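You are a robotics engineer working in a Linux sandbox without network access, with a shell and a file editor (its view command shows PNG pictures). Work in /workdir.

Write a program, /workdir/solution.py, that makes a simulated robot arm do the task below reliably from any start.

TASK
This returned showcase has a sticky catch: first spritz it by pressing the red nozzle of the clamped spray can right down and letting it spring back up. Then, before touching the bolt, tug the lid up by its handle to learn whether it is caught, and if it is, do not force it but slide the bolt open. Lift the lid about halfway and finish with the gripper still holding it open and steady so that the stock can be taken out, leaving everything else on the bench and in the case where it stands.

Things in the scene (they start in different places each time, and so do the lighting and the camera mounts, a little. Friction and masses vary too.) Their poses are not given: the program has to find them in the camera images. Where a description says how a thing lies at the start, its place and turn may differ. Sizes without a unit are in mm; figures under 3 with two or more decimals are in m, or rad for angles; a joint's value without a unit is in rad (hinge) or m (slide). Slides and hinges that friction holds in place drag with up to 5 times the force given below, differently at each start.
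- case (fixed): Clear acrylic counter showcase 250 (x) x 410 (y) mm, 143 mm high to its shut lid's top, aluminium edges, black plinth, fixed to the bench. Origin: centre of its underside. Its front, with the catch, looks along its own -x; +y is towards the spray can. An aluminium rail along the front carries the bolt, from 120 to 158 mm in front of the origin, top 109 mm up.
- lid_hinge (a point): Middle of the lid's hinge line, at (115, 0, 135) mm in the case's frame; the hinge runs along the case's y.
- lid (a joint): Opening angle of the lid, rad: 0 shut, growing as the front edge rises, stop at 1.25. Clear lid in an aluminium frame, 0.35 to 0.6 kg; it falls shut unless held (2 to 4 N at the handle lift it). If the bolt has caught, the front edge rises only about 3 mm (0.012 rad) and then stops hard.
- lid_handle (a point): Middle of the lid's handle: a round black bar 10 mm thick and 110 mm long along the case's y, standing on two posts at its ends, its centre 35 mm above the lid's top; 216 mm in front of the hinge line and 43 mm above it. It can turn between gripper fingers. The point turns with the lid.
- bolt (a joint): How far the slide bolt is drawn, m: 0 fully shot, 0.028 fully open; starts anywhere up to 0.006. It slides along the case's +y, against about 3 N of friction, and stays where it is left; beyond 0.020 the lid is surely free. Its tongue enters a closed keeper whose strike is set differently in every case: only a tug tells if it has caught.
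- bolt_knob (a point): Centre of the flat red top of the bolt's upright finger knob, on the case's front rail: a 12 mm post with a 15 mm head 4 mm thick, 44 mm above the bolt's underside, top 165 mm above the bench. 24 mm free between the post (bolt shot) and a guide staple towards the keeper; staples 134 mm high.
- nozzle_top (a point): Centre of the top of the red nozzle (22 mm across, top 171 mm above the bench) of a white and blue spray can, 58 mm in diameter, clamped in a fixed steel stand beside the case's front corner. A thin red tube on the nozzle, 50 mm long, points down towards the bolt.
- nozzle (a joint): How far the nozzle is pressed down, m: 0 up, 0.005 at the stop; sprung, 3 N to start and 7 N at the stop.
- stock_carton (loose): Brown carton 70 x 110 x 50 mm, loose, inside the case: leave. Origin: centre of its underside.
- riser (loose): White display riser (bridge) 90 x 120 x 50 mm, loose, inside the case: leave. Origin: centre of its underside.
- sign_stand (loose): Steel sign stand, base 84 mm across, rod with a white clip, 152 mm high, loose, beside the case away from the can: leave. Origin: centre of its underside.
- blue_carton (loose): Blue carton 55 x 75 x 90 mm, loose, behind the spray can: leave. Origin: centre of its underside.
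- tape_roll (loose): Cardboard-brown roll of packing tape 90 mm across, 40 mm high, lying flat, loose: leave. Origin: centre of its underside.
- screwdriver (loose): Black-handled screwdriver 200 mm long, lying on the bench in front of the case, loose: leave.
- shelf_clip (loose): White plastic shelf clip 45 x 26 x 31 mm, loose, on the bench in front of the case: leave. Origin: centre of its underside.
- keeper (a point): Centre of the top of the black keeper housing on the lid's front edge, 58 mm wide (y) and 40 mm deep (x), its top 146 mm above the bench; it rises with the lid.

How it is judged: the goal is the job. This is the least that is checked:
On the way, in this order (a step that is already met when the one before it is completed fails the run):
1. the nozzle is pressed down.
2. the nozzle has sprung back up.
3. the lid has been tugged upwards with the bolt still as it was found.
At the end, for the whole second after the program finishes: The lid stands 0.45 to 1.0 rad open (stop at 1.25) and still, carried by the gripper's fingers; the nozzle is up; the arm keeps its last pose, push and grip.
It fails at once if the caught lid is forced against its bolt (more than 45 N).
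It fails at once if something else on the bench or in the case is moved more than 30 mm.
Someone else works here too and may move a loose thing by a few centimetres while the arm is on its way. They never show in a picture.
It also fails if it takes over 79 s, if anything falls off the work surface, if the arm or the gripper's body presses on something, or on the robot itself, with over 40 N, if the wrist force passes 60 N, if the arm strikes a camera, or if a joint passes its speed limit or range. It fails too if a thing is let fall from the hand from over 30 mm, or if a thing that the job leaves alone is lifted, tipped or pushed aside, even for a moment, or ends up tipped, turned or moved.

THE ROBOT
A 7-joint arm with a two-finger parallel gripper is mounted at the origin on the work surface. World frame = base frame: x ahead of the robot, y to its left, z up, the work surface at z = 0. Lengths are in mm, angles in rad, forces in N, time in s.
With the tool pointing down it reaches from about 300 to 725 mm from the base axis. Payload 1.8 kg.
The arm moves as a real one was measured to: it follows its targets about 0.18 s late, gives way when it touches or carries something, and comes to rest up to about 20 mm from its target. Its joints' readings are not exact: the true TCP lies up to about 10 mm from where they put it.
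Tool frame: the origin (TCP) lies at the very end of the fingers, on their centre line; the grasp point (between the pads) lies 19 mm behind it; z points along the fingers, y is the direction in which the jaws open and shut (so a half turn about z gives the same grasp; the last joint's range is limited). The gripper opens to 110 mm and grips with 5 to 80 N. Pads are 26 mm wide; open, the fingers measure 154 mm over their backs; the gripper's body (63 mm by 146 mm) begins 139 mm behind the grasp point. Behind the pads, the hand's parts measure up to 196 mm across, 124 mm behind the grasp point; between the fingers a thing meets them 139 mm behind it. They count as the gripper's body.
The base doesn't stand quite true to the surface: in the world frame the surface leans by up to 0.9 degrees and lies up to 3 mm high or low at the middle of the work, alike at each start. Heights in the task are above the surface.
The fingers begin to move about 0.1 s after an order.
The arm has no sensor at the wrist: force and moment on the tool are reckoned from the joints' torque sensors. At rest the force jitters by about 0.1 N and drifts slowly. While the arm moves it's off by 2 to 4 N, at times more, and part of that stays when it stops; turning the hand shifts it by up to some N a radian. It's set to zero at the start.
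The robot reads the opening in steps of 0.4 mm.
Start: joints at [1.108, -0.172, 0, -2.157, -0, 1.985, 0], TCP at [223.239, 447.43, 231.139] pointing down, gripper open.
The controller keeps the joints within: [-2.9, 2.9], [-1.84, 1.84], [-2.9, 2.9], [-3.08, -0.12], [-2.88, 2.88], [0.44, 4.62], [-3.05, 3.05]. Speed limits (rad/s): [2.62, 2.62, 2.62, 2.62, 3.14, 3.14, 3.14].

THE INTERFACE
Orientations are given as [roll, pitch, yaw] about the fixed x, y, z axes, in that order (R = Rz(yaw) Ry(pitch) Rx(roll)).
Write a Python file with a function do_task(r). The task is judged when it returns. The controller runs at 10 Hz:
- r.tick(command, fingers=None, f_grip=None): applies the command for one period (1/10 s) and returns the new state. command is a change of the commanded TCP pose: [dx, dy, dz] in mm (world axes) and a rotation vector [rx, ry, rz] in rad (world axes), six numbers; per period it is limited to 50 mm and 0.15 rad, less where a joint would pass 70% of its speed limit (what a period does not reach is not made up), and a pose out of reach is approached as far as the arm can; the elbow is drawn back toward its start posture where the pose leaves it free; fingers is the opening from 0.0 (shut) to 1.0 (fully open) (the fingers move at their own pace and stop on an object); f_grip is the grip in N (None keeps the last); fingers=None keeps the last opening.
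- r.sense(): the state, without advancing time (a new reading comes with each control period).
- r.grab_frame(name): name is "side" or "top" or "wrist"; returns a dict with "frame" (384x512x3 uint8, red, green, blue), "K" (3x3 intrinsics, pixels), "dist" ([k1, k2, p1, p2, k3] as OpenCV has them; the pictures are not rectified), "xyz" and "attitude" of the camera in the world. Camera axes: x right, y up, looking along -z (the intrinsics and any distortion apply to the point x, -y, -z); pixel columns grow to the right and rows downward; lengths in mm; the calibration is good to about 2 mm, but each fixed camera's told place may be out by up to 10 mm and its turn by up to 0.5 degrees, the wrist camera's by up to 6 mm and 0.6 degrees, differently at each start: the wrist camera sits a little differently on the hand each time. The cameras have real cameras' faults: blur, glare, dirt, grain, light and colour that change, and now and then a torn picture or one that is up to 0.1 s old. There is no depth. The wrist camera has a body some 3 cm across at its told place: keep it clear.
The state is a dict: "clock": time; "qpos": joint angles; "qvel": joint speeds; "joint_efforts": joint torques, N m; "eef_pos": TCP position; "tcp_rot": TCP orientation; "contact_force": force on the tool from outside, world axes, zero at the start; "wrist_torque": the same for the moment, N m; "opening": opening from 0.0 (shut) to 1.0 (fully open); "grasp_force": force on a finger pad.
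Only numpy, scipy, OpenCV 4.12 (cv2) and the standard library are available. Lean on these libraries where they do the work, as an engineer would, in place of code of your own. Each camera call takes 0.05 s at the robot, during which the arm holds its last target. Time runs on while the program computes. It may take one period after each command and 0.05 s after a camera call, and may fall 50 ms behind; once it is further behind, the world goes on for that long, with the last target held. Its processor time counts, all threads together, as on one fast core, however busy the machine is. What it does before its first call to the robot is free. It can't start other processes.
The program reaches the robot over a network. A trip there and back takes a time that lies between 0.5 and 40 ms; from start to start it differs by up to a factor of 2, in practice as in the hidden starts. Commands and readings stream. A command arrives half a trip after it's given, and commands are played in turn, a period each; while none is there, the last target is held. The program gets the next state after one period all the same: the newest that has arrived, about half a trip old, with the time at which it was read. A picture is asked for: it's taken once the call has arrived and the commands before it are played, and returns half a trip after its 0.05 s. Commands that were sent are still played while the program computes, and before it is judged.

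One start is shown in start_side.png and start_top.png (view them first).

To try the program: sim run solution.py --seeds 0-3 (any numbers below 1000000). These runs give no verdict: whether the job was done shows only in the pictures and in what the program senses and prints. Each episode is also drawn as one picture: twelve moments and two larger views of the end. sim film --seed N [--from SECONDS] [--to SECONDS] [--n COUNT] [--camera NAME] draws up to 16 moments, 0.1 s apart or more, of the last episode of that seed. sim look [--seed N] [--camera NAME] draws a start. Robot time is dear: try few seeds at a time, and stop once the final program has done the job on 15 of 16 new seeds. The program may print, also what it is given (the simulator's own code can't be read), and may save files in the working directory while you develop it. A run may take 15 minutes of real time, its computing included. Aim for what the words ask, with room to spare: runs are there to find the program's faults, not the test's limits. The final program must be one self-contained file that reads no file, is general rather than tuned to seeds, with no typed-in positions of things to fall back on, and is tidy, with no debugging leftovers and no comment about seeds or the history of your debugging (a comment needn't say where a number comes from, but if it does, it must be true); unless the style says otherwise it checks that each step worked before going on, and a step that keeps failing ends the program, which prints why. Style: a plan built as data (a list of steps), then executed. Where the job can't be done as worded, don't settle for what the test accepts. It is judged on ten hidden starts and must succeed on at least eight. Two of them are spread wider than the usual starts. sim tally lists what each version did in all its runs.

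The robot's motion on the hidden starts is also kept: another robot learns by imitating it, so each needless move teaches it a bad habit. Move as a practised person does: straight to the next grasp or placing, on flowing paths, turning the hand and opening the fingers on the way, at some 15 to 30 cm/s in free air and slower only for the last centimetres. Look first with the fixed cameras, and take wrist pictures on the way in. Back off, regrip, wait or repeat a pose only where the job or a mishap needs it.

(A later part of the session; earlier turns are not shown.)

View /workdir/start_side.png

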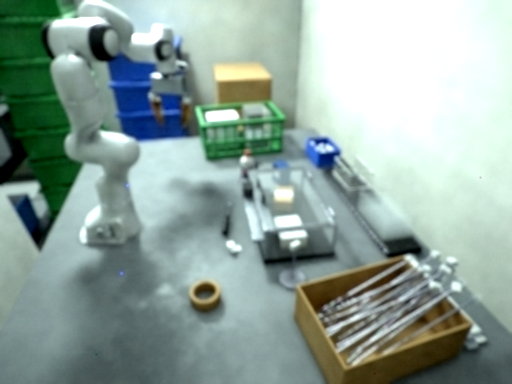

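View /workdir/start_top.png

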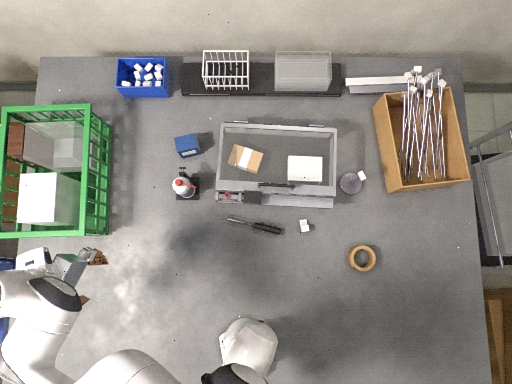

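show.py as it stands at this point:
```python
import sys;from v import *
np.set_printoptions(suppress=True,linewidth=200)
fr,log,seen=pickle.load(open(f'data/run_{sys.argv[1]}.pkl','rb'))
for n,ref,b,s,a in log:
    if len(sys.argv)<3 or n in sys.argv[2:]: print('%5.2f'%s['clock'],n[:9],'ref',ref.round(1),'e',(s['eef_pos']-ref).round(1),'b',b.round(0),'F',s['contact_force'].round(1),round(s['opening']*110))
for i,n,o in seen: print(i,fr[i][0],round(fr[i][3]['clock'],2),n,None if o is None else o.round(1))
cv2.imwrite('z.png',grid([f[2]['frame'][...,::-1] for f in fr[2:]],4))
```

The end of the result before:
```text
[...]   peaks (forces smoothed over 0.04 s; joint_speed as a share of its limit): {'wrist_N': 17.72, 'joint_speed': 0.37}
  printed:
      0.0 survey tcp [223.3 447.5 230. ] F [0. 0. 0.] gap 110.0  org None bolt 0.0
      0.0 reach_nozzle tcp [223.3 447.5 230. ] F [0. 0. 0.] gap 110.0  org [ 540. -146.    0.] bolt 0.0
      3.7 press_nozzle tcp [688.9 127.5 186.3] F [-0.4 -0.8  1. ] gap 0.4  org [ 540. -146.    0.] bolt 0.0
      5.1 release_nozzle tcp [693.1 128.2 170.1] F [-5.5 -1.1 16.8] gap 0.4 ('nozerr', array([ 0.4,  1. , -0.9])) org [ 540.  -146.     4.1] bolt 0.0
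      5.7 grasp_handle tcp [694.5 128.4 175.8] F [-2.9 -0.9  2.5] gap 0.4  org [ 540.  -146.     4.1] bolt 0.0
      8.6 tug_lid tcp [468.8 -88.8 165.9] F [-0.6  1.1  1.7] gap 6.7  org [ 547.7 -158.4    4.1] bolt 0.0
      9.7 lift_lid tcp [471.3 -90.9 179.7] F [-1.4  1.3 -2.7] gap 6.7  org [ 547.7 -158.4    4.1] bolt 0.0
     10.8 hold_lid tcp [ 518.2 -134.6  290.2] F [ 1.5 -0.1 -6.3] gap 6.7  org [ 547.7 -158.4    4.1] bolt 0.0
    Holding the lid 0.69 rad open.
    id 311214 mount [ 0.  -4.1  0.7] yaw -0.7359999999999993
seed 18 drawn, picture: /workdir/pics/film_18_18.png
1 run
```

```bash
cd /workdir; python3 show.py 289251 | tail -n +14
```

```bash
cd /workdir; sed -n '/- moving/,$p' solution.py; sim film --seed 4 --camera wrist --from 3 --to 20 --n 16
```

```text
 1.57 reach_noz ref [461.4 216.6 236. ] e [-37.6  27.5  -2.6] b [-0. -6.  2.] F [ 1.5 -0.3 -0.2] 110
 1.73 reach_noz ref [481.9 203.7 234.7] e [-33.9  12.9   0.7] b [ 0. -6.  2.] F [ 2.5 -1.4  0.1] 110
 1.82 reach_noz ref [493.4 196.2 226.1] e [-31.9   7.7   9.8] b [ 1. -5.  2.] F [ 1.1 -0.2 -0.6] 110
 1.98 reach_noz ref [495.7 196.3 214.9] e [-16.6  -7.   16.9] b [ 1. -4.  2.] F [ 2.8 -0.5  0.2] 110
 2.08 reach_noz ref [496.6 196.4 205.9] e [-12.  -11.3  18.8] b [ 3. -2.  3.] F [ 2.7 -1.2  1.4] 84
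 2.17 reach_noz ref [496.9 196.4 198.7] e [ -9.1 -10.8  16.7] b [ 4. -0.  3.] F [ 2.  -0.3  1. ] 44
 2.27 reach_noz ref [497.1 196.4 193. ] e [-7.1 -8.2 13.5] b [4. 1. 4.] F [ 0.9  0.6 -0.6] 8
 2.38 reach_noz ref [497.1 196.4 188.4] e [-5.6 -5.2 10.8] b [5. 1. 5.] F [1.8 0.  1.2] 1
 2.48 reach_noz ref [497.1 196.4 185. ] e [-4.4 -3.4  9. ] b [6. 2. 6.] F [1.9 0.2 0.4] 0
 2.58 reach_noz ref [497.1 196.4 185. ] e [-3.4 -2.7  5.7] b [6. 1. 6.] F [2.  0.8 0.2] 0
 2.67 reach_noz ref [497.2 196.4 185. ] e [-2.6 -3.   4. ] b [6. 1. 5.] F [1.4 0.3 0.6] 0
 2.77 reach_noz ref [497.2 196.4 185. ] e [-2.1 -3.7  3.5] b [6. 2. 3.] F [0.9 0.9 0.6] 0
 2.88 reach_noz ref [497.2 196.4 185. ] e [-1.7 -3.8  3.4] b [6. 3. 1.] F [1.4 0.5 1. ] 0
 2.98 reach_noz ref [497.2 196.4 185. ] e [-1.4 -3.2  2.9] b [6. 3. 1.] F [1.7 0.4 0.8] 0
 3.08 reach_noz ref [497.2 196.4 185. ] e [-1.3 -2.2  2. ] b [6. 4. 1.] F [ 1.6 -0.2  0.9] 0
 3.17 press_noz ref [497.2 196.4 181.5] e [-1.3 -1.5  4.6] b [6. 3. 1.] F [1.1 0.1 0.8] 0
 3.27 press_noz ref [497.2 196.4 178. ] e [-0.9 -1.1  7.1] b [6. 3. 1.] F [ 1.8 -0.2  1.2] 0
 3.38 press_noz ref [497.2 196.4 174.5] e [ 0. -1.  9.] b [6. 3. 1.] F [ 2.5 -0.   1.5] 0
 3.48 press_noz ref [497.2 196.4 171. ] e [ 1.2 -1.1  9.8] b [6. 3. 1.] F [ 3.3 -0.   1.3] 0
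 3.58 press_noz ref [497.2 196.4 167.5] e [ 1.8 -1.1  9.7] b [5. 3. 1.] F [ 3.1 -0.3  1. ] 0
 3.67 press_noz ref [497.2 196.4 164. ] e [ 1.9 -1.   9.7] b [4. 3. 1.] F [2.7 0.3 3.4] 0
 3.77 press_noz ref [497.2 196.4 160.5] e [ 1.9 -1.  12.1] b [4. 3. 1.] F [ 1.7 -0.1  5.3] 0
 3.88 press_noz ref [497.2 196.4 157. ] e [ 1.9 -1.  14.8] b [4. 4. 1.] F [ 1.5 -0.1  6. ] 0
 3.98 press_noz ref [497.2 196.4 153.5] e [ 1.9 -1.  16.9] b [4. 4. 1.] F [ 1.2 -0.5  7. ] 0
 4.08 press_noz ref [497.2 196.4 150. ] e [ 2.  -0.9 19.1] b [4. 4. 1.] F [-0.4 -1.4 12.4] 0
 4.17 press_noz ref [497.2 196.4 146.5] e [ 2.  -0.9 22.6] b [4. 4. 1.] F [-0.7 -1.5 12.6] 0
 4.28 press_noz ref [497.2 196.4 143. ] e [ 2.  -0.9 25.9] b [4. 4. 1.] F [-1.  -2.  15.2] 0
 4.38 press_noz ref [497.2 196.4 143. ] e [ 2.1 -0.9 25.7] b [4. 4. 1.] F [-1.6 -2.5 17.2] 0
 4.47 release_n ref [497.2 196.4 151. ] e [ 2.1 -0.9 17.7] b [4. 4. 1.] F [-1.6 -2.4 17.2] 0
 4.58 release_n ref [497.2 196.4 159. ] e [ 2.2 -0.8 10.1] b [4. 4. 1.] F [-1.5 -2.3 12.7] 0
 4.67 release_n ref [497.2 196.4 167. ] e [ 2.3 -0.8  2.4] b [4. 4. 1.] F [-1.2 -2.   9.2] 0
 4.78 release_n ref [497.2 196.4 175. ] e [ 2.4 -0.7 -5.1] b [4. 4. 1.] F [-0.6 -2.1  6.8] 0
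 4.88 release_n ref [497.2 196.4 183. ] e [  2.7  -0.4 -11.5] b [4. 4. 1.] F [-0.  -1.9  5.1] 0
 4.97 release_n ref [497.2 196.4 191. ] e [  3.   -0.1 -16.1] b [4. 4. 1.] F [ 0.4 -1.2  2.1] 0
 5.08 grasp_han ref [497.2 195.8 198. ] e [  4.8   1.9 -18.8] b [4. 4. 1.] F [ 1.7  0.2 -1. ] 0
 5.17 grasp_han ref [497.8 188.2 209.3] e [  5.4  10.4 -25.3] b [2. 2. 1.] F [ 2.  1. -1.] 26
 5.28 grasp_han ref [499.4 167.9 212.7] e [  3.9  29.2 -22.2] b [1. 2. 3.] F [2.1 0.4 0.6] 43
 5.38 grasp_han ref [501.4 141.  212.7] e [  2.3  48.  -14.2] b [2. 1. 3.] F [1.6 3.5 0.1] 46
 5.47 grasp_han ref [503.5 114.1 212.7] e [ 3.1 57.4 -6.8] b [3. 0. 3.] F [2.4 1.7 0.1] 46
 5.58 grasp_han ref [505.6  87.1 212.7] e [ 6.6 58.1 -1.5] b [3. 0. 3.] F [2.4 1.  0.2] 46
 5.67 grasp_han ref [507.7  60.2 212.7] e [ 9.6 54.5  0.4] b [ 2. -0.  3.] F [2.4 0.4 1.5] 46
 5.78 grasp_han ref [509.8  33.3 212.7] e [10.1 50.8 -0.1] b [ 1. -0.  3.] F [ 2.   0.1 -0.4] 46
 5.88 grasp_han ref [511.8   6.4 212.7] e [ 8.7 48.9 -1.3] b [ 1. -0.  3.] F [2.1 0.3 0.4] 46
 5.97 grasp_han ref [513.9 -20.5 212.7] e [ 6.9 48.8 -2.1] b [ 0. -0.  3.] F [ 3.3 -0.1  0.2] 46
 6.08 grasp_han ref [516.  -47.5 212.7] e [ 5.2 49.4 -2.2] b [ 0. -0.  3.] F [ 2.8 -0.9 -0.4] 46
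 6.17 grasp_han ref [517.7 -69.7 212.7] e [ 2.8 45.5 -2.5] b [-0. -0.  3.] F [ 2.6  0.8 -0.4] 46
 6.33 grasp_han ref [526.6 -90.3 212.1] e [-9.2 28.6 -2.2] b [-1. -1.  3.] F [ 1.8 -2.7  0.5] 46
 6.43 grasp_han ref [ 534.6 -105.2  205.7] e [-18.2  27.8   4.8] b [-1. -2.  4.] F [ 0.8 -0.3 -0.5] 46
 6.58 grasp_han ref [ 537.5 -107.6  194.5] e [-17.4   9.1  16.3] b [-0. -2.  4.] F [ 1.2 -0.5  1.2] 46
 6.68 grasp_han ref [ 538.7 -108.   185.3] e [-16.6   0.8  21.4] b [ 2. -2.  4.] F [ 2.7 -1.1  1.1] 46
 6.78 grasp_han ref [ 539.1 -108.2  178. ] e [-14.9  -2.1  20.4] b [ 5. -0.  3.] F [ 2.3 -0.6  1.5] 46
 6.88 grasp_han ref [ 539.3 -108.2  172.1] e [-11.7  -1.9  16.1] b [7. 1. 4.] F [ 2.8 -1.2 -0.2] 46
 6.98 grasp_han ref [ 539.4 -108.3  167.4] e [-8.6 -0.1 11.3] b [8. 1. 5.] F [ 3.  -1.1 -0.6] 46
 7.08 grasp_han ref [ 539.4 -108.3  163.7] e [-6.4  1.5  7.9] b [ 8. -0.  6.] F [ 2.5 -0.5  0.4] 46
 7.18 grasp_han ref [ 539.4 -108.3  163.7] e [-5.   1.8  3.7] b [ 9. -1.  8.] F [ 3.5  0.  -0. ] 46
 7.28 grasp_han ref [ 539.4 -108.3  163.7] e [-4.4  0.8  2.3] b [ 9. -2.  7.] F [3.4 0.2 0.1] 46
 7.38 grasp_han ref [ 539.4 -108.3  163.7] e [-3.6 -0.7  3. ] b [ 9. -1.  6.] F [3.  0.9 0.1] 46
 7.48 grasp_han ref [ 539.4 -108.3  163.7] e [-3.  -1.8  3.6] b [ 9. -0.  3.] F [ 2.2 -0.  -0.2] 46
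 7.58 grasp_han ref [ 539.4 -108.3  163.7] e [-3.  -1.7  3.4] b [9. 1. 2.] F [ 1.9  0.2 -0.8] 46
 7.68 grasp_han ref [ 539.4 -108.3  163.7] e [-2.6 -0.8  2.6] b [10.  1.  2.] F [ 1.8 -0.4 -1.1] 46
 7.78 grasp_han ref [ 539.4 -108.3  163.7] e [-2.1  0.2  1.6] b [10.  0.  2.] F [ 2.7  0.2 -1.3] 46
 7.88 grasp_han ref [ 539.4 -108.3  163.7] e [-1.9  0.7  0.7] b [10.  0.  2.] F [ 3.7  0.3 -1. ] 20
 7.98 grasp_han ref [ 539.4 -108.3  163.7] e [-0.3  0.8  0.5] b [10.  0.  2.] F [-1.9  3.1  3.2] 7
 8.08 grasp_han ref [ 539.4 -108.3  163.7] e [-0.3  0.9  0.5] b [10.  0.  2.] F [-2.   2.2  4.6] 7
 8.18 tug_lid ref [ 539.4 -108.3  167.2] e [-0.3  0.9 -3. ] b [10.  0.  2.] F [-2.   2.3  4.8] 7
 8.28 tug_lid ref [ 539.4 -108.3  170.7] e [-0.3  0.9 -6.5] b [10.  0.  2.] F [-1.7  2.3  3.2] 7
 8.38 tug_lid ref [ 539.4 -108.3  174.2] e [-0.2  0.9 -9.9] b [10.  0.  2.] F [-1.2  2.2  1.4] 7
 8.48 tug_lid ref [ 539.4 -108.3  177.7] e [ -0.2   0.9 -13.3] b [10.  0.  2.] F [-0.7  2.1 -1.1] 7
 8.58 tug_lid ref [ 539.4 -108.3  181.2] e [ -0.2   1.  -16.8] b [10.  0.  2.] F [ 0.3  1.8 -3.6] 7
 8.68 tug_lid ref [ 539.4 -108.3  184.7] e [ -0.2   1.  -19.8] b [10.  0.  2.] F [ 0.6  1.5 -4. ] 7
 8.78 tug_lid ref [ 539.4 -108.3  188.2] e [  0.1   1.  -21.6] b [10.  0.  2.] F [-0.1  0.8 -3.8] 7
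 8.88 tug_lid ref [ 539.4 -108.3  191.7] e [  0.2   1.1 -24.6] b [10.  0.  2.] F [ 1.3 -0.4 -9.5] 7
 8.98 tug_lid ref [ 539.4 -108.3  195.2] e [  0.2   1.1 -28. ] b [10.  0.  2.] F [  2.   -0.8 -11.4] 7
 9.08 tug_lid ref [ 539.4 -108.3  198.7] e [  0.2   1.1 -31.4] b [10.  0.  2.] F [  2.9  -0.8 -13.7] 7
 9.18 tug_lid ref [ 539.4 -108.3  202.2] e [  0.2   1.1 -34.8] b [10.  0.  2.] F [  3.5  -0.9 -16. ] 7
 9.28 set_lid_d ref [ 539.4 -108.3  196.2] e [  0.2   1.1 -28.8] b [10.  0.  2.] F [  3.5  -1.1 -17. ] 7
 9.38 set_lid_d ref [ 539.4 -108.3  190.2] e [  0.2   1.1 -22.9] b [10.  0.  2.] F [  2.5  -0.9 -13.5] 7
 9.48 set_lid_d ref [ 539.4 -108.3  184.2] e [  0.2   1.1 -17. ] b [10.  0.  2.] F [  2.   -0.9 -10.5] 7
 9.58 set_lid_d ref [ 539.4 -108.3  178.2] e [  0.1   1.1 -11.1] b [10.  0.  2.] F [ 1.5 -0.9 -7.7] 7
 9.68 set_lid_d ref [ 539.4 -108.3  172.2] e [ 0.1  1.1 -5.3] b [10.  0.  2.] F [ 1.1 -0.6 -4.8] 7
 9.78 set_lid_d ref [ 539.4 -108.3  166.2] e [0.  1.1 0.6] b [10.  0.  2.] F [ 0.7 -0.8 -3. ] 7
 9.88 set_lid_d ref [ 539.4 -108.3  166.2] e [-0.3  1.1 -0.5] b [10.  0.  2.] F [ 1.8 -1.2 -2.4] 7
 9.98 set_lid_d ref [ 539.4 -108.3  166.2] e [-0.2  1.1 -1.6] b [10.  0.  2.] F [ 2.9 -0.7 -0. ] 32
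10.08 grasp_kno ref [ 539.4 -108.1  173.2] e [ 0.4  1.1 -8.5] b [10.  0.  2.] F [2.  0.1 0.1] 44
10.18 grasp_kno ref [ 538.6 -106.2  187. ] e [  1.9  -0.7 -21.7] b [ 8. -1.  5.] F [ 1.3  0.4 -0.4] 46
10.28 grasp_kno ref [534.3 -95.6 203.8] e [  9.9 -11.8 -34.2] b [ 8. -1.  4.] F [ 1.  -1.2 -0.8] 46
10.38 grasp_kno ref [524.4 -70.7 205.7] e [ 22.3 -34.4 -26. ] b [ 6. -0.  3.] F [ 2.3 -2.3 -1.3] 46
10.48 grasp_kno ref [514.4 -45.7 205.7] e [ 30.8 -49.3 -13.7] b [6. 0. 3.] F [ 2.5 -2.7  0.8] 46
10.58 grasp_kno ref [504.4 -20.6 205.7] e [ 36.8 -54.   -4. ] b [6. 1. 4.] F [ 2.6 -2.4  0.9] 46
10.68 grasp_kno ref [494.8   3.5 205.7] e [ 39.3 -50.3   0.5] b [6. 2. 4.] F [ 2.1 -0.6  1. ] 46
10.78 grasp_kno ref [487.1  22.7 205.7] e [ 36.7 -39.8   1.2] b [5. 2. 4.] F [ 3.2 -0.9 -0.3] 46
10.93 grasp_kno ref [481.2  36.6 202.1] e [ 25.6 -17.7   3.8] b [4. 2. 3.] F [ 2.4  2.2 -0.8] 46
11.03 grasp_kno ref [479.2  41.1 190.7] e [18.1 -9.2 14.2] b [3. 2. 4.] F [2.7 0.1 1.4] 46
11.19 grasp_kno ref [478.8  41.  180.1] e [ 5.3 -1.  17.6] b [1. 1. 4.] F [1.9 0.6 0.8] 46
11.29 grasp_kno ref [478.6  40.9 171.6] e [ 2.1 -1.  19.1] b [3. 2. 6.] F [ 2.3 -0.   0.6] 46
11.39 grasp_kno ref [478.5  40.9 164.9] e [ 0.1 -1.2 18.4] b [4. 2. 5.] F [1.6 0.8 0.9] 46
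11.49 grasp_kno ref [478.5  40.9 159.4] e [-1.  -1.4 17.3] b [4. 2. 5.] F [1.9 0.3 0.5] 46
11.59 grasp_kno ref [478.5  40.9 155.1] e [-1.5 -1.5 15.7] b [5. 2. 5.] F [ 2.  -0.4  0.2] 46
11.69 grasp_kno ref [478.5  40.9 152.7] e [-1.4 -1.4 12.8] b [6. 3. 4.] F [ 2.9 -0.3  0.1] 46
11.79 grasp_kno ref [478.5  40.9 152.7] e [-0.9 -1.3  8.3] b [6. 3. 3.] F [2.9 0.  0.3] 46
11.89 grasp_kno ref [478.5  40.9 152.7] e [-0.5 -1.2  4.9] b [5. 3. 2.] F [ 2.8 -0.5  0.6] 46
11.99 grasp_kno ref [478.5  40.9 152.7] e [-0.3 -0.9  3. ] b [5. 3. 1.] F [ 2.5 -0.1  0.2] 46
12.09 grasp_kno ref [478.5  40.9 152.7] e [-0.2 -0.6  2.3] b [5. 3. 1.] F [ 3.  -0.2  0.2] 46
12.19 grasp_kno ref [478.5  40.9 152.7] e [-0.2 -0.4  2.2] b [5. 3. 1.] F [2.9 0.2 0.2] 20
12.29 grasp_kno ref [478.5  40.9 152.7] e [-0.2 -0.4  2.1] b [5. 3. 1.] F [1.9 0.1 1.2] 8
12.39 grasp_kno ref [478.5  40.9 152.7] e [-0.2 -0.4  2.1] b [5. 3. 1.] F [1.8 0.2 1.4] 8
12.49 slide_bol ref [477.7  45.8 152.7] e [ 0.5 -5.3  2.1] b [5. 3. 1.] F [ 1.9 -0.1  1. ] 8
12.59 slide_bol ref [477.   50.8 152.7] e [  1.3 -10.    2.1] b [5. 3. 1.] F [ 2.4 -2.8  0.9] 8
12.69 slide_bol ref [476.2  55.7 152.7] e [  2.  -14.8   2.1] b [5. 3. 1.] F [ 2.7 -5.2  1.1] 8
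12.79 slide_bol ref [475.5  60.7 152.7] e [  2.7 -19.6   2.1] b [5. 3. 1.] F [ 3.1 -7.2  1.2] 8
12.89 slide_bol ref [474.7  65.6 152.7] e [  3.4 -24.3   2.1] b [5. 3. 1.] F [ 3.  -7.9  0.7] 8
12.99 slide_bol ref [474.   70.6 152.7] e [  4.  -27.3   2. ] b [5. 3. 1.] F [ 1.9 -9.4  2. ] 8
13.09 slide_bol ref [473.3  75.5 152.7] e [  4.3 -28.7   1.9] b [5. 3. 1.] F [-0.  -9.6  3.6] 8
13.19 slide_bol ref [472.5  80.5 152.7] e [  4.4 -29.3   1.8] b [5. 3. 1.] F [-1.5 -9.2  6.3] 8
13.29 slide_bol ref [471.8  85.4 152.7] e [  4.5 -29.6   1.8] b [5. 3. 1.] F [-0.7 -9.3  5.8] 8
13.39 slide_bol ref [471.   90.3 152.7] e [  4.5 -29.9   1.7] b [5. 3. 1.] F [-0.8 -9.4  5.8] 8
13.49 slide_bol ref [470.3  95.3 152.7] e [  4.5 -30.1   1.7] b [5. 3. 1.] F [-1.5 -9.9  5.3] 8
13.59 slide_bol ref [470.3  95.3 152.7] e [  4.3 -28.8   1.7] b [5. 3. 1.] F [ -0.6 -12.6   4.5] 8
13.69 slide_bol ref [471.9  84.2 152.7] e [  2.6 -17.7   1.7] b [5. 3. 1.] F [ -0.5 -11.6   4.6] 8
13.79 slide_bol ref [473.6  73.1 152.7] e [ 1.  -6.9  1.7] b [5. 3. 1.] F [-1.5 -6.8  5.2] 8
13.89 slide_bol ref [473.6  73.1 152.7] e [ 1.1 -7.2  1.7] b [5. 3. 1.] F [-2.1 -3.   5.2] 8
13.99 slide_bol ref [473.6  73.1 152.7] e [ 1.  -5.8  1.5] b [5. 3. 1.] F [ 2.9 -0.8 -0.3] 34
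14.09 grasp_han ref [473.6  73.  159.7] e [ 0.6 -3.2 -5.6] b [5. 3. 1.] F [ 2.5 -0.9  1. ] 45
14.19 grasp_han ref [473.9  72.3 173.7] e [  0.1  -0.8 -19.5] b [5. 5. 2.] F [ 2.4 -0.4 -0.2] 46
14.29 grasp_han ref [475.2  68.8 194.3] e [  0.6   3.5 -37.7] b [5. 4. 2.] F [ 1.5 -0.7 -2.2] 46
14.39 grasp_han ref [481.   52.6 212.7] e [ -1.8  19.4 -46.6] b [4. 3. 2.] F [ 1.4  1.4 -2.7] 46
14.49 grasp_han ref [490.3  27.2 212.7] e [ -7.8  39.9 -29.4] b [3. 3. 2.] F [ 1.2  2.5 -0.4] 46
14.59 grasp_han ref [499.5   1.8 212.7] e [-10.7  52.6 -11.6] b [3. 2. 2.] F [1.8 1.4 1.6] 46
14.69 grasp_han ref [508.7 -23.5 212.7] e [-12.2  55.8  -1.3] b [3. 1. 2.] F [2.4 0.9 1. ] 46
14.79 grasp_han ref [517.9 -48.9 212.7] e [-15.   53.3   2.2] b [2. 1. 2.] F [1.9 0.1 0.6] 46
14.89 grasp_han ref [526.1 -71.7 212.7] e [-17.   47.5   2.3] b [2. 1. 2.] F [ 1.5 -0.6 -0.1] 46
14.99 grasp_han ref [532.8 -89.9 212.6] e [-16.7  39.3   1.2] b [1. 1. 2.] F [0.7 0.4 0.3] 46
15.09 grasp_han ref [ 537.8 -103.9  209.1] e [-14.7  30.7   3.1] b [0. 0. 2.] F [ 2.2 -2.3 -0.7] 46
15.19 grasp_han ref [ 539.4 -108.3  198.3] e [-10.   16.9  11.4] b [-1. -0.  2.] F [ 2.9 -0.4  0.7] 46
15.29 grasp_han ref [ 539.4 -108.3  188.4] e [-7.3  4.7 16.4] b [-1.  0.  4.] F [ 2.5 -1.   0.4] 46
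15.39 grasp_han ref [ 539.4 -108.3  180.4] e [-8.8 -0.1 16.3] b [1. 0. 6.] F [ 1.2 -0.9  1.1] 46
15.49 grasp_han ref [ 539.4 -108.3  174.1] e [-10.3  -0.2  15. ] b [5. 1. 7.] F [ 2.1 -0.7 -0.2] 46
15.59 grasp_han ref [ 539.4 -108.3  169. ] e [-9.1  0.7 14.1] b [7. 1. 7.] F [ 1.9 -0.5  0.9] 46
15.69 grasp_han ref [ 539.4 -108.3  165. ] e [-6.8  1.6 13. ] b [8. 1. 6.] F [ 1.3 -0.2  1.2] 46
15.79 grasp_han ref [ 539.4 -108.3  163.7] e [-4.6  2.1  9.4] b [ 9. -0.  5.] F [ 1.5 -0.2  1.8] 46
15.89 grasp_han ref [ 539.4 -108.3  163.7] e [-3.3  1.7  5.2] b [ 8. -1.  4.] F [ 2.  -0.4  0.9] 46
15.99 grasp_han ref [ 539.4 -108.3  163.7] e [-2.8  0.8  2.4] b [ 8. -1.  4.] F [ 1.8  0.3 -0.5] 46
16.09 grasp_han ref [ 539.4 -108.3  163.7] e [-2.8 -0.1  1.2] b [ 8. -0.  3.] F [ 2.  -0.2 -0.1] 46
16.19 grasp_han ref [ 539.4 -108.3  163.7] e [-2.8 -0.5  1.1] b [ 8. -0.  3.] F [ 1.2 -0.1  0.2] 20
16.29 grasp_han ref [ 539.4 -108.3  163.7] e [-0.1 -0.2  1.3] b [ 8. -0.  3.] F [-2.4 -0.4  1.1] 7
16.39 grasp_han ref [ 539.4 -108.3  163.7] e [-0.1 -0.2  1.3] b [ 8. -0.  3.] F [-2.2 -0.9  2.2] 7
16.49 confirm_l ref [ 539.4 -108.3  167.2] e [-0.1 -0.2 -2.3] b [ 8. -0.  3.] F [-2.3 -1.   2.9] 7
16.59 confirm_l ref [ 539.4 -108.3  170.7] e [-0.1 -0.2 -5.7] b [ 8. -0.  3.] F [-2.5 -0.9  2.2] 7
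16.69 confirm_l ref [ 539.4 -108.3  174.2] e [-0.  -0.2 -9.2] b [ 8. -0.  3.] F [-2.7 -0.9  0.9] 7
16.79 confirm_l ref [ 539.4 -108.3  177.7] e [ -0.   -0.2 -12.6] b [ 8. -0.  3.] F [-2.3 -1.  -1.4] 7
16.89 confirm_l ref [ 539.4 -108.3  181.2] e [ -0.   -0.2 -16. ] b [ 8. -0.  3.] F [-1.6 -1.4 -3.9] 7
16.99 confirm_l ref [ 539.4 -108.3  184.7] e [  0.1  -0.1 -19. ] b [ 8. -0.  3.] F [-1.7 -1.  -4.1] 7
17.09 confirm_l ref [ 539.4 -108.3  188.2] e [  0.4  -0.1 -20.7] b [ 8. -0.  3.] F [-1.4  0.1 -3.7] 7
17.19 confirm_l ref [ 539.4 -108.3  191.7] e [  0.9   0.  -21.5] b [ 8. -0.  3.] F [-1.  -0.7 -3.9] 7
17.29 confirm_l ref [ 539.4 -108.3  195.2] e [  1.6   0.2 -21.8] b [ 8. -0.  3.] F [-0.2  0.1 -3.9] 7
17.39 confirm_l ref [ 539.4 -108.3  198.7] e [  2.4   0.3 -21.8] b [ 8. -0.  3.] F [ 1.4  0.7 -4.1] 7
17.49 lift_lid ref [ 541.4 -108.   205.9] e [  1.4   0.2 -25.5] b [ 8. -0.  3.] F [ 2.6  0.9 -4.9] 7
17.59 lift_lid ref [ 544.9 -107.5  216.9] e [ -0.9  -0.1 -32. ] b [ 8. -0.  3.] F [ 1.6  1.1 -4.7] 7
17.69 lift_lid ref [ 550.4 -106.6  231.3] e [ -4.4  -0.5 -39.6] b [ 8. -0.  3.] F [ 2.8  1.  -6.2] 7
17.79 lift_lid ref [ 557.7 -105.5  246.6] e [ -7.9  -0.9 -43.9] b [ 8. -0.  3.] F [ 3.   1.3 -6.4] 7
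17.89 lift_lid ref [ 566.1 -104.3  261.4] e [ -9.8  -1.  -43.2] b [ 8. -0.  3.] F [ 4.9  1.1 -7. ] 7
17.99 lift_lid ref [ 575.6 -102.8  275.4] e [-10.3  -0.8 -39.6] b [ 8. -0.  3.] F [ 6.1  1.2 -8.6] 7
18.09 lift_lid ref [ 586.1 -101.2  288.6] e [-10.6  -0.6 -36.6] b [ 8. -0.  3.] F [ 8.4  0.6 -9.1] 7
18.19 lift_lid ref [ 593.7 -100.1  296.9] e [ -8.3   0.  -31.6] b [ 8. -0.  3.] F [ 6.8 -0.1 -8.9] 7
18.29 lift_lid ref [598.8 -99.3 302.1] e [ -5.    0.7 -26.7] b [ 8. -0.  3.] F [ 5.6  1.2 -9.4] 7
18.39 lift_lid ref [602.2 -98.8 305.4] e [ -2.1   1.3 -23.2] b [ 8. -0.  3.] F [ 5.   0.6 -7.6] 7
18.49 lift_lid ref [604.4 -98.5 307.5] e [  0.    1.7 -20.9] b [ 8. -0.  3.] F [ 3.4  1.8 -7.1] 7
18.59 lift_lid ref [604.5 -98.5 307.5] e [  3.1   2.3 -18. ] b [ 8. -0.  3.] F [ 3.2  1.3 -7.6] 7
18.69 hold_lid ref [604.5 -98.5 307.5] e [  4.9   2.6 -16.2] b [ 8. -0.  3.] F [ 2.1  1.5 -7.1] 7
18.79 hold_lid ref [604.5 -98.5 307.5] e [  5.7   2.7 -15.5] b [ 8. -0.  3.] F [ 2.   2.2 -6.9] 7
18.89 hold_lid ref [604.5 -98.5 307.5] e [  5.9   2.8 -15.4] b [ 8. -0.  3.] F [ 2.   1.8 -6.8] 7
18.99 hold_lid ref [604.5 -98.5 307.5] e [  5.9   2.8 -15.3] b [ 8. -0.  3.] F [ 2.1  1.7 -6.9] 7
0 survey 0.0 find_red_disc [481.4 197.2 171. ]
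2 reach_nozzle 1.57 find_red_disc [496.4 195.7 166. ]
3 reach_nozzle 1.82 find_red_disc [497.2 196.4 166. ]
4 grasp_handle 6.17 refine_case [639.3 -93.2   2.7]
5 grasp_handle 6.43 refine_case [639.3 -93.2   2.7]
6 grasp_knob 10.78 find_red_disc [479.2  40.9 167.7]
7 grasp_knob 11.03 find_red_disc [478.5  40.9 167.7]
```

```text
# ---------------------------------------------------------------- moving

class Arm:
    """Follows a reference point; feedback builds a `bias` that takes up the joints' friction and sag."""

    def __init__(self, robot):
        self.robot = robot
        self.state = robot.sense()
        self.ref, self.sent, self.bias = self.tcp, self.tcp, np.zeros(3)
        self.error = np.zeros(3)
        self.yaw = self.yaw_goal = self.state["tcp_rot"][2]
        self.trail = [(self.state["clock"], *self.ref)]
        self.fingers = self.grip = None

    @property
    def tcp(self):
        return np.array(self.state["eef_pos"], float)

    @property
    def axes(self):
        return Rotation.from_euler("xyz", self.state["tcp_rot"]).as_matrix()

    @property
    def force(self):
        return np.array(self.state["contact_force"], float)

    @property
    def gap(self):
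        return self.state["opening"] * JAW_SPAN

    def set_jaws(self, gap, grip=None):
        self.fingers, self.grip = gap / JAW_SPAN, grip

    def step(self, ref, steer=False):
        """One period towards `ref`.  Axes that `steer` are corrected; the others give way."""
        pace = norm(ref - self.ref) / DT
        self.ref = np.array(ref, float)
        shift = capped(self.ref + self.bias - self.sent, 45.0)
        twist = np.clip(0.35 * (self.yaw_goal - self.yaw), -0.1, 0.1)
        self.state = self.robot.tick([*shift, 0.0, 0.0, twist], self.fingers, self.grip)
        self.sent, self.yaw = self.sent + shift, self.yaw + twist
        self.trail = self.trail[-5:] + [(self.state["clock"], *self.ref)]
        times, *coordinates = np.transpose(self.trail)
        swung, due = [np.array([np.interp(times[-1] - lag, times, c) for c in coordinates])
                      for lag in (SWING_LAG, REACH_LAG)]
        around = np.cross(UP, self.ref) / norm(self.ref[:2])
        due += around * ((swung - due) @ around)
        error = np.where(steer, capped(due - self.tcp, 8.0) / (1 + (pace / 200) ** 2), self.error)
        self.bias = capped(self.bias + 0.6 * (error - self.error) + 0.14 * error * steer, 35.0)
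        self.error = error

    def close_on(self, width, grip, name):
        self.set_jaws(0.0, grip)
        for period in range(12):
            before = self.gap
            self.step(self.ref)
            if period >= 2 and abs(self.gap - before) < 1.0:
                break
        if abs(self.gap + FINGER_FLEX * grip - width) > 4.5:
            raise StepFailed(f"the fingers shut to {self.gap:.0f} mm, not on the {name}")

    def let_go(self):
        self.set_jaws(APPROACH_GAP)
        for _ in range(10):
            if self.gap > 20.0:
                return
            self.step(self.ref)
        raise StepFailed("the fingers do not open")


def arch(start, end, height):
    """Points, a period apart, on a rounded path that rises to `height` and comes down slowly."""
    first, last = np.array([*start[:2], max(height, start[2])]), np.array([*end[:2], height])
    lead = capped((last - first) / 3, 45.0)
    control = [start, first, first + lead, last - lead, last, (last + end) / 2, end]
    knots = np.r_[0, 0, np.linspace(0, 1, len(control) - 1), 1, 1]
    curve = BSpline(knots, np.array(control), 2)(np.linspace(0, 1, 200))
    length = np.r_[0, np.cumsum(np.linalg.norm(np.diff(curve, axis=0), axis=1))]
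    covered = speed = 0.0
    while covered < length[-1]:
        speed = min(CRUISE, speed + ACCEL * DT, 30.0 + 2.0 * (length[-1] - covered))
        covered = min(covered + speed * DT, length[-1])
        yield np.array([np.interp(covered, length, c) for c in curve.T]), length[-1] - covered


# ---------------------------------------------------------------- the job

class Job:
    """The arm and what is known of the scene, in the frame of the arm's own readings."""

    def __init__(self, robot):
        self.robot, self.arm = robot, Arm(robot)
        self.origin = self.yaw = self.nozzle = self.knob_as_found = None
        self.mount = self.tcp_in_camera = self.tool_in_camera = None
        self.drawn = 0.0
        self.caught = False
        self.grasp = None

    def at(self, point):
        return self.origin + turn(self.yaw) @ point

    def wrist_view(self):
        view = View(self.robot.grab_frame("wrist"), self.mount)
        profile = [(-1, 2), (3, 2), (27, -60), (30, -150), (-1, -150)]
        for side in 1, -1:
            finger = np.array([(x, side * (self.arm.gap / 2 + y), z)
                               for x in (PAD_HALF, -PAD_HALF) for y, z in profile])
            view.hide(view.place + (self.tcp_in_camera + finger @ self.tool_in_camera.T) @ view.axes.T)
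        return view

    def reach(self, name, target, rise, clearance, locate=None, shut=False):
        """Bring the fingertips to `rise` above a thing, and return where the thing is.

        `locate(view, guess)` gives its place in a wrist picture, or None; two such sightings
        must agree before the last centimetres.  With `shut` the fingers close once they do.
        """
        arm = self.arm
        planned, correction, rest = target, np.zeros(3), arm.force
        sighting, sure = None, locate is None

        def advance(point):
            nonlocal correction
            correction = correction + capped(0.6 * (target - planned - correction), 8.0)
            arm.step(point + correction, steer=True)
            if min(norm(arm.force), norm(arm.force - rest)) > BUMP_FORCE:
                raise StepFailed(f"bumped into something on the way to the {name}")

        def look():
            nonlocal target, sighting, sure
            seen = locate(self.wrist_view(), target)
            if seen is not None:
                sure = sighting is not None and norm(seen - sighting) < 4.5
                target = sighting = seen
            if sure and shut:
                arm.set_jaws(0.0, HANDLE_GRIP)

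        next_look = 75.0
        for point, left in arch(arm.ref, planned + rise * UP, planned[2] + clearance):
            advance(point)
            if not sure and left < next_look:
                look()
                next_look = 0.75 * left
            extra_looks = 0
            while not sure and left < 30.0:
                if extra_looks == 6:
                    raise StepFailed(f"the wrist camera does not find the {name}")
                advance(point)
                look()
                extra_looks += 1
        for _ in range(25):
            if norm(arm.tcp - target - rise * UP) < 4.0:
                return target
            advance(planned + rise * UP)
        raise StepFailed(f"the hand does not settle at the {name}")


Grasp = namedtuple("Grasp", "tcp force")   # where the shut lid's handle was taken; the force unloaded


def survey(job):
    """Find the case and the nozzle from above, and the wrist camera's mount from the fingers."""
    view = View(job.robot.grab_frame("top"))
    found = find_case(view)
    if found is None:
        raise StepFailed("the top camera does not find the case")
    job.origin, job.yaw = found
    front, side = FRAME_PATCH[0], FRAME_PATCH[3]
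    beside_corner = job.at([front + 50, side + 100, NOZZLE_TOP])
    job.nozzle = find_red_disc(view, beside_corner, NOZZLE_RADIUS, reach=80, cell=1.5)
    if job.nozzle is None:
        raise StepFailed("the top camera does not find the nozzle")
    view = View(job.robot.grab_frame("wrist"))
    job.mount = find_mount(view, job.arm.tcp, job.arm.axes)
    if job.mount is None:
        raise StepFailed("the wrist camera does not find the fingers")
    job.tcp_in_camera = (job.arm.tcp - view.place) @ view.axes - job.mount
    job.tool_in_camera = view.axes.T @ job.arm.axes
    job.arm.yaw_goal = job.yaw + np.pi / 2


def reach_nozzle(job):
    """Come in with the fingers open, which leaves the nozzle in sight, and shut them above it."""
    def locate(view, guess):
        seen = find_red_disc(view, guess - 5 * UP, NOZZLE_RADIUS, reach=40)   # its flank is red too
        return None if seen is None else seen + 5 * UP

    job.arm.set_jaws(JAW_SPAN)
    job.nozzle = job.reach("nozzle", job.nozzle, rise=14.0, clearance=65.0, locate=locate, shut=True)


def press_nozzle(job):
    """Press until the force is well past the spring's; the stop also gives the bench's height."""
    arm = job.arm
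    rest, stop = arm.force, job.nozzle[2] - NOZZLE_STROKE
    firm, touch = 0, arm.tcp[2]
    for _ in range(50):
        push = arm.force[2] - rest[2]
        touch = arm.tcp[2] if push < 2.5 else touch
        firm = firm + 1 if push > PRESS_FORCE else 0
        if firm == 2 or arm.tcp[2] < stop - 14.0:
            break
        arm.step(arm.ref - (0.0 if firm else 3.5) * UP, steer=(push < 2.5, push < 2.5, False))
    if firm < 2 or norm(arm.tcp[:2] - job.nozzle[:2]) > 7.0:
        raise StepFailed("the fingers did not meet the nozzle's stop")
    if touch - arm.tcp[2] < 0.4 * NOZZLE_STROKE:
        raise StepFailed("the nozzle did not go down")
    job.origin[2] = arm.tcp[2] - stop


def release_nozzle(job):
    arm = job.arm
    pressing, free = arm.force[2], job.origin[2] + NOZZLE_TOP
    for _ in range(20):
        arm.step(arm.ref + 8.0 * UP)
        if arm.tcp[2] > free and arm.force[2] < pressing - 0.6 * PRESS_FORCE:
            return
    raise StepFailed("the fingers did not come off the nozzle")


def grasp_handle(job):
    """Take the bar at its middle; once it has been held, its place is known without looking."""
    arm, offset = job.arm, turn(job.yaw) @ HANDLE

    def locate(view, guess):
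        origin = refine_case(view, guess - offset, job.yaw)
        return None if origin is None else origin + offset

    if job.grasp:
        arm.let_go()
    arm.set_jaws(APPROACH_GAP)
    job.origin = job.reach("handle", job.at(HANDLE), rise=-HANDLE_DEPTH, clearance=32.0,
                           locate=None if job.grasp else locate) - offset
    rest = arm.force
    arm.close_on(2 * HANDLE_RADIUS, HANDLE_GRIP, "handle")
    job.grasp = Grasp(arm.tcp, rest)


def check_handle_held(arm):
    if arm.gap < HANDLE_RADIUS:
        raise StepFailed("the handle slipped from the fingers")


def tug_lid(job):
    """Pull gently upwards until the lid either follows or holds back."""
    arm = job.arm
    for _ in range(35):
        arm.step(arm.ref + 3.5 * UP)
        check_handle_held(arm)
        job.caught = job.grasp.force[2] - arm.force[2] > TUG_FORCE
        if job.caught or arm.tcp[2] - job.grasp.tcp[2] > 10.0:
            return
    raise StepFailed("the lid neither rises nor holds back")


def confirm_lid_free(job):
    tug_lid(job)
    if job.caught:
        raise StepFailed("the lid is still caught")


def set_lid_down(job):
    arm = job.arm
    for _ in range(30):
        arm.step(arm.ref - 6.0 * UP)
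        if arm.tcp[2] < job.grasp.tcp[2] + 2.5 or arm.force[2] > job.grasp.force[2] - 3.0:
            arm.let_go()
            return
    raise StepFailed("the lid does not go back down")


def grasp_knob(job):
    def locate(view, guess):
        return find_red_disc(view, guess, KNOB_RADIUS, reach=30)

    job.arm.let_go()
    knob = job.reach("knob", job.at(KNOB + [0, job.drawn, 0]), rise=-KNOB_DEPTH, clearance=38.0, locate=locate)
    if job.knob_as_found is None:
        job.knob_as_found = knob
    job.drawn = (knob - job.knob_as_found) @ turn(job.yaw)[:, 1]
    job.arm.close_on(2 * KNOB_RADIUS, KNOB_GRIP, "knob")


def slide_bolt(job):
    """Draw the knob along the rail, then take the pull off so that the hand leaves it calmly."""
    arm, along = job.arm, turn(job.yaw)[:, 1]
    start, rest = arm.tcp - job.drawn * along, arm.force
    for _ in range(30):
        arm.step(arm.ref + 5.0 * along)
        if (arm.tcp - start) @ along > BOLT_DRAW or (rest - arm.force) @ along > BOLT_FORCE:
            break
    slack = (arm.ref - arm.tcp) @ along - 8.0
    for share in 0.0, 0.5, 0.5:
        arm.step(arm.ref - share * slack * along)
    job.drawn = (arm.tcp - start) @ along
    arm.let_go()
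    if job.drawn < BOLT_DRAW:
        raise StepFailed(f"the bolt stuck after {job.drawn:.0f} mm")


def swing(job, angle):
    """How far the handle is carried when the lid opens to `angle`."""
    lever = HANDLE - HINGE
    return turn(job.yaw) @ (Rotation.from_euler("y", angle).apply(lever) - lever)


def lift_lid(job):
    """Carry the handle along its arc; the bar turns between the fingers."""
    arm, grasp = job.arm, job.grasp
    radius = norm(HANDLE - HINGE)
    angle, speed = (arm.tcp[2] - grasp.tcp[2]) / radius, 35.0
    start = arm.ref - swing(job, angle)
    while angle < LID_GOAL:
        speed = min(170.0, speed + 40.0, 20.0 + 3.5 * (LID_GOAL - angle) * radius)
        angle = min(LID_GOAL, angle + speed * DT / radius)
        arm.step(start + swing(job, angle))
        check_handle_held(arm)
        if grasp.force[2] - arm.force[2] > 2 * TUG_FORCE:
            raise StepFailed("the lid holds back")


def hold_lid(job):
    arm = job.arm
    for _ in range(20):
        before = arm.tcp
        arm.step(arm.ref)
        if norm(arm.tcp - before) < 0.15:
            break
    else:
        raise StepFailed("the lid does not come to rest")
    check_handle_held(arm)
    angle = 2 * np.arcsin(norm(arm.tcp - job.grasp.tcp) / (2 * norm(HANDLE - HINGE)))
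    if abs(angle - LID_GOAL) > 0.15:
        raise StepFailed(f"the lid stands at {angle:.2f} rad")
    print(f"Holding the lid {angle:.2f} rad open.")


# A failed step goes back to `retry_from`; without one it ends the program.
Step = namedtuple("Step", "action only_if_caught retry_from")

PLAN = [
    Step(survey, False, survey),
    Step(reach_nozzle, False, reach_nozzle),
    Step(press_nozzle, False, reach_nozzle),
    Step(release_nozzle, False, None),
    Step(grasp_handle, False, grasp_handle),
    Step(tug_lid, False, grasp_handle),
    Step(set_lid_down, True, None),
    Step(grasp_knob, True, grasp_knob),
    Step(slide_bolt, True, grasp_knob),
    Step(grasp_handle, True, grasp_handle),
    Step(confirm_lid_free, True, set_lid_down),
    Step(lift_lid, False, None),
    Step(hold_lid, False, hold_lid),
]


def do_task(r):
    cv2.setNumThreads(1)
    job = Job(r)
    failures = [0] * len(PLAN)
    index = 0
    while index < len(PLAN):
        step = PLAN[index]
        try:
            if job.caught or not step.only_if_caught:
                step.action(job)
            index += 1
        except StepFailed as reason:
            failures[index] += 1
            print(f"{step.action.__name__} failed: {reason}.")
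            if step.retry_from is None or failures[index] == MAX_TRIES:
                print("Giving up.")
                return
            index = max(i for i in range(index + 1) if PLAN[i].action is step.retry_from)
picture: /workdir/pics/part_0_4.png
```

View /workdir/pics/part_0_4.png

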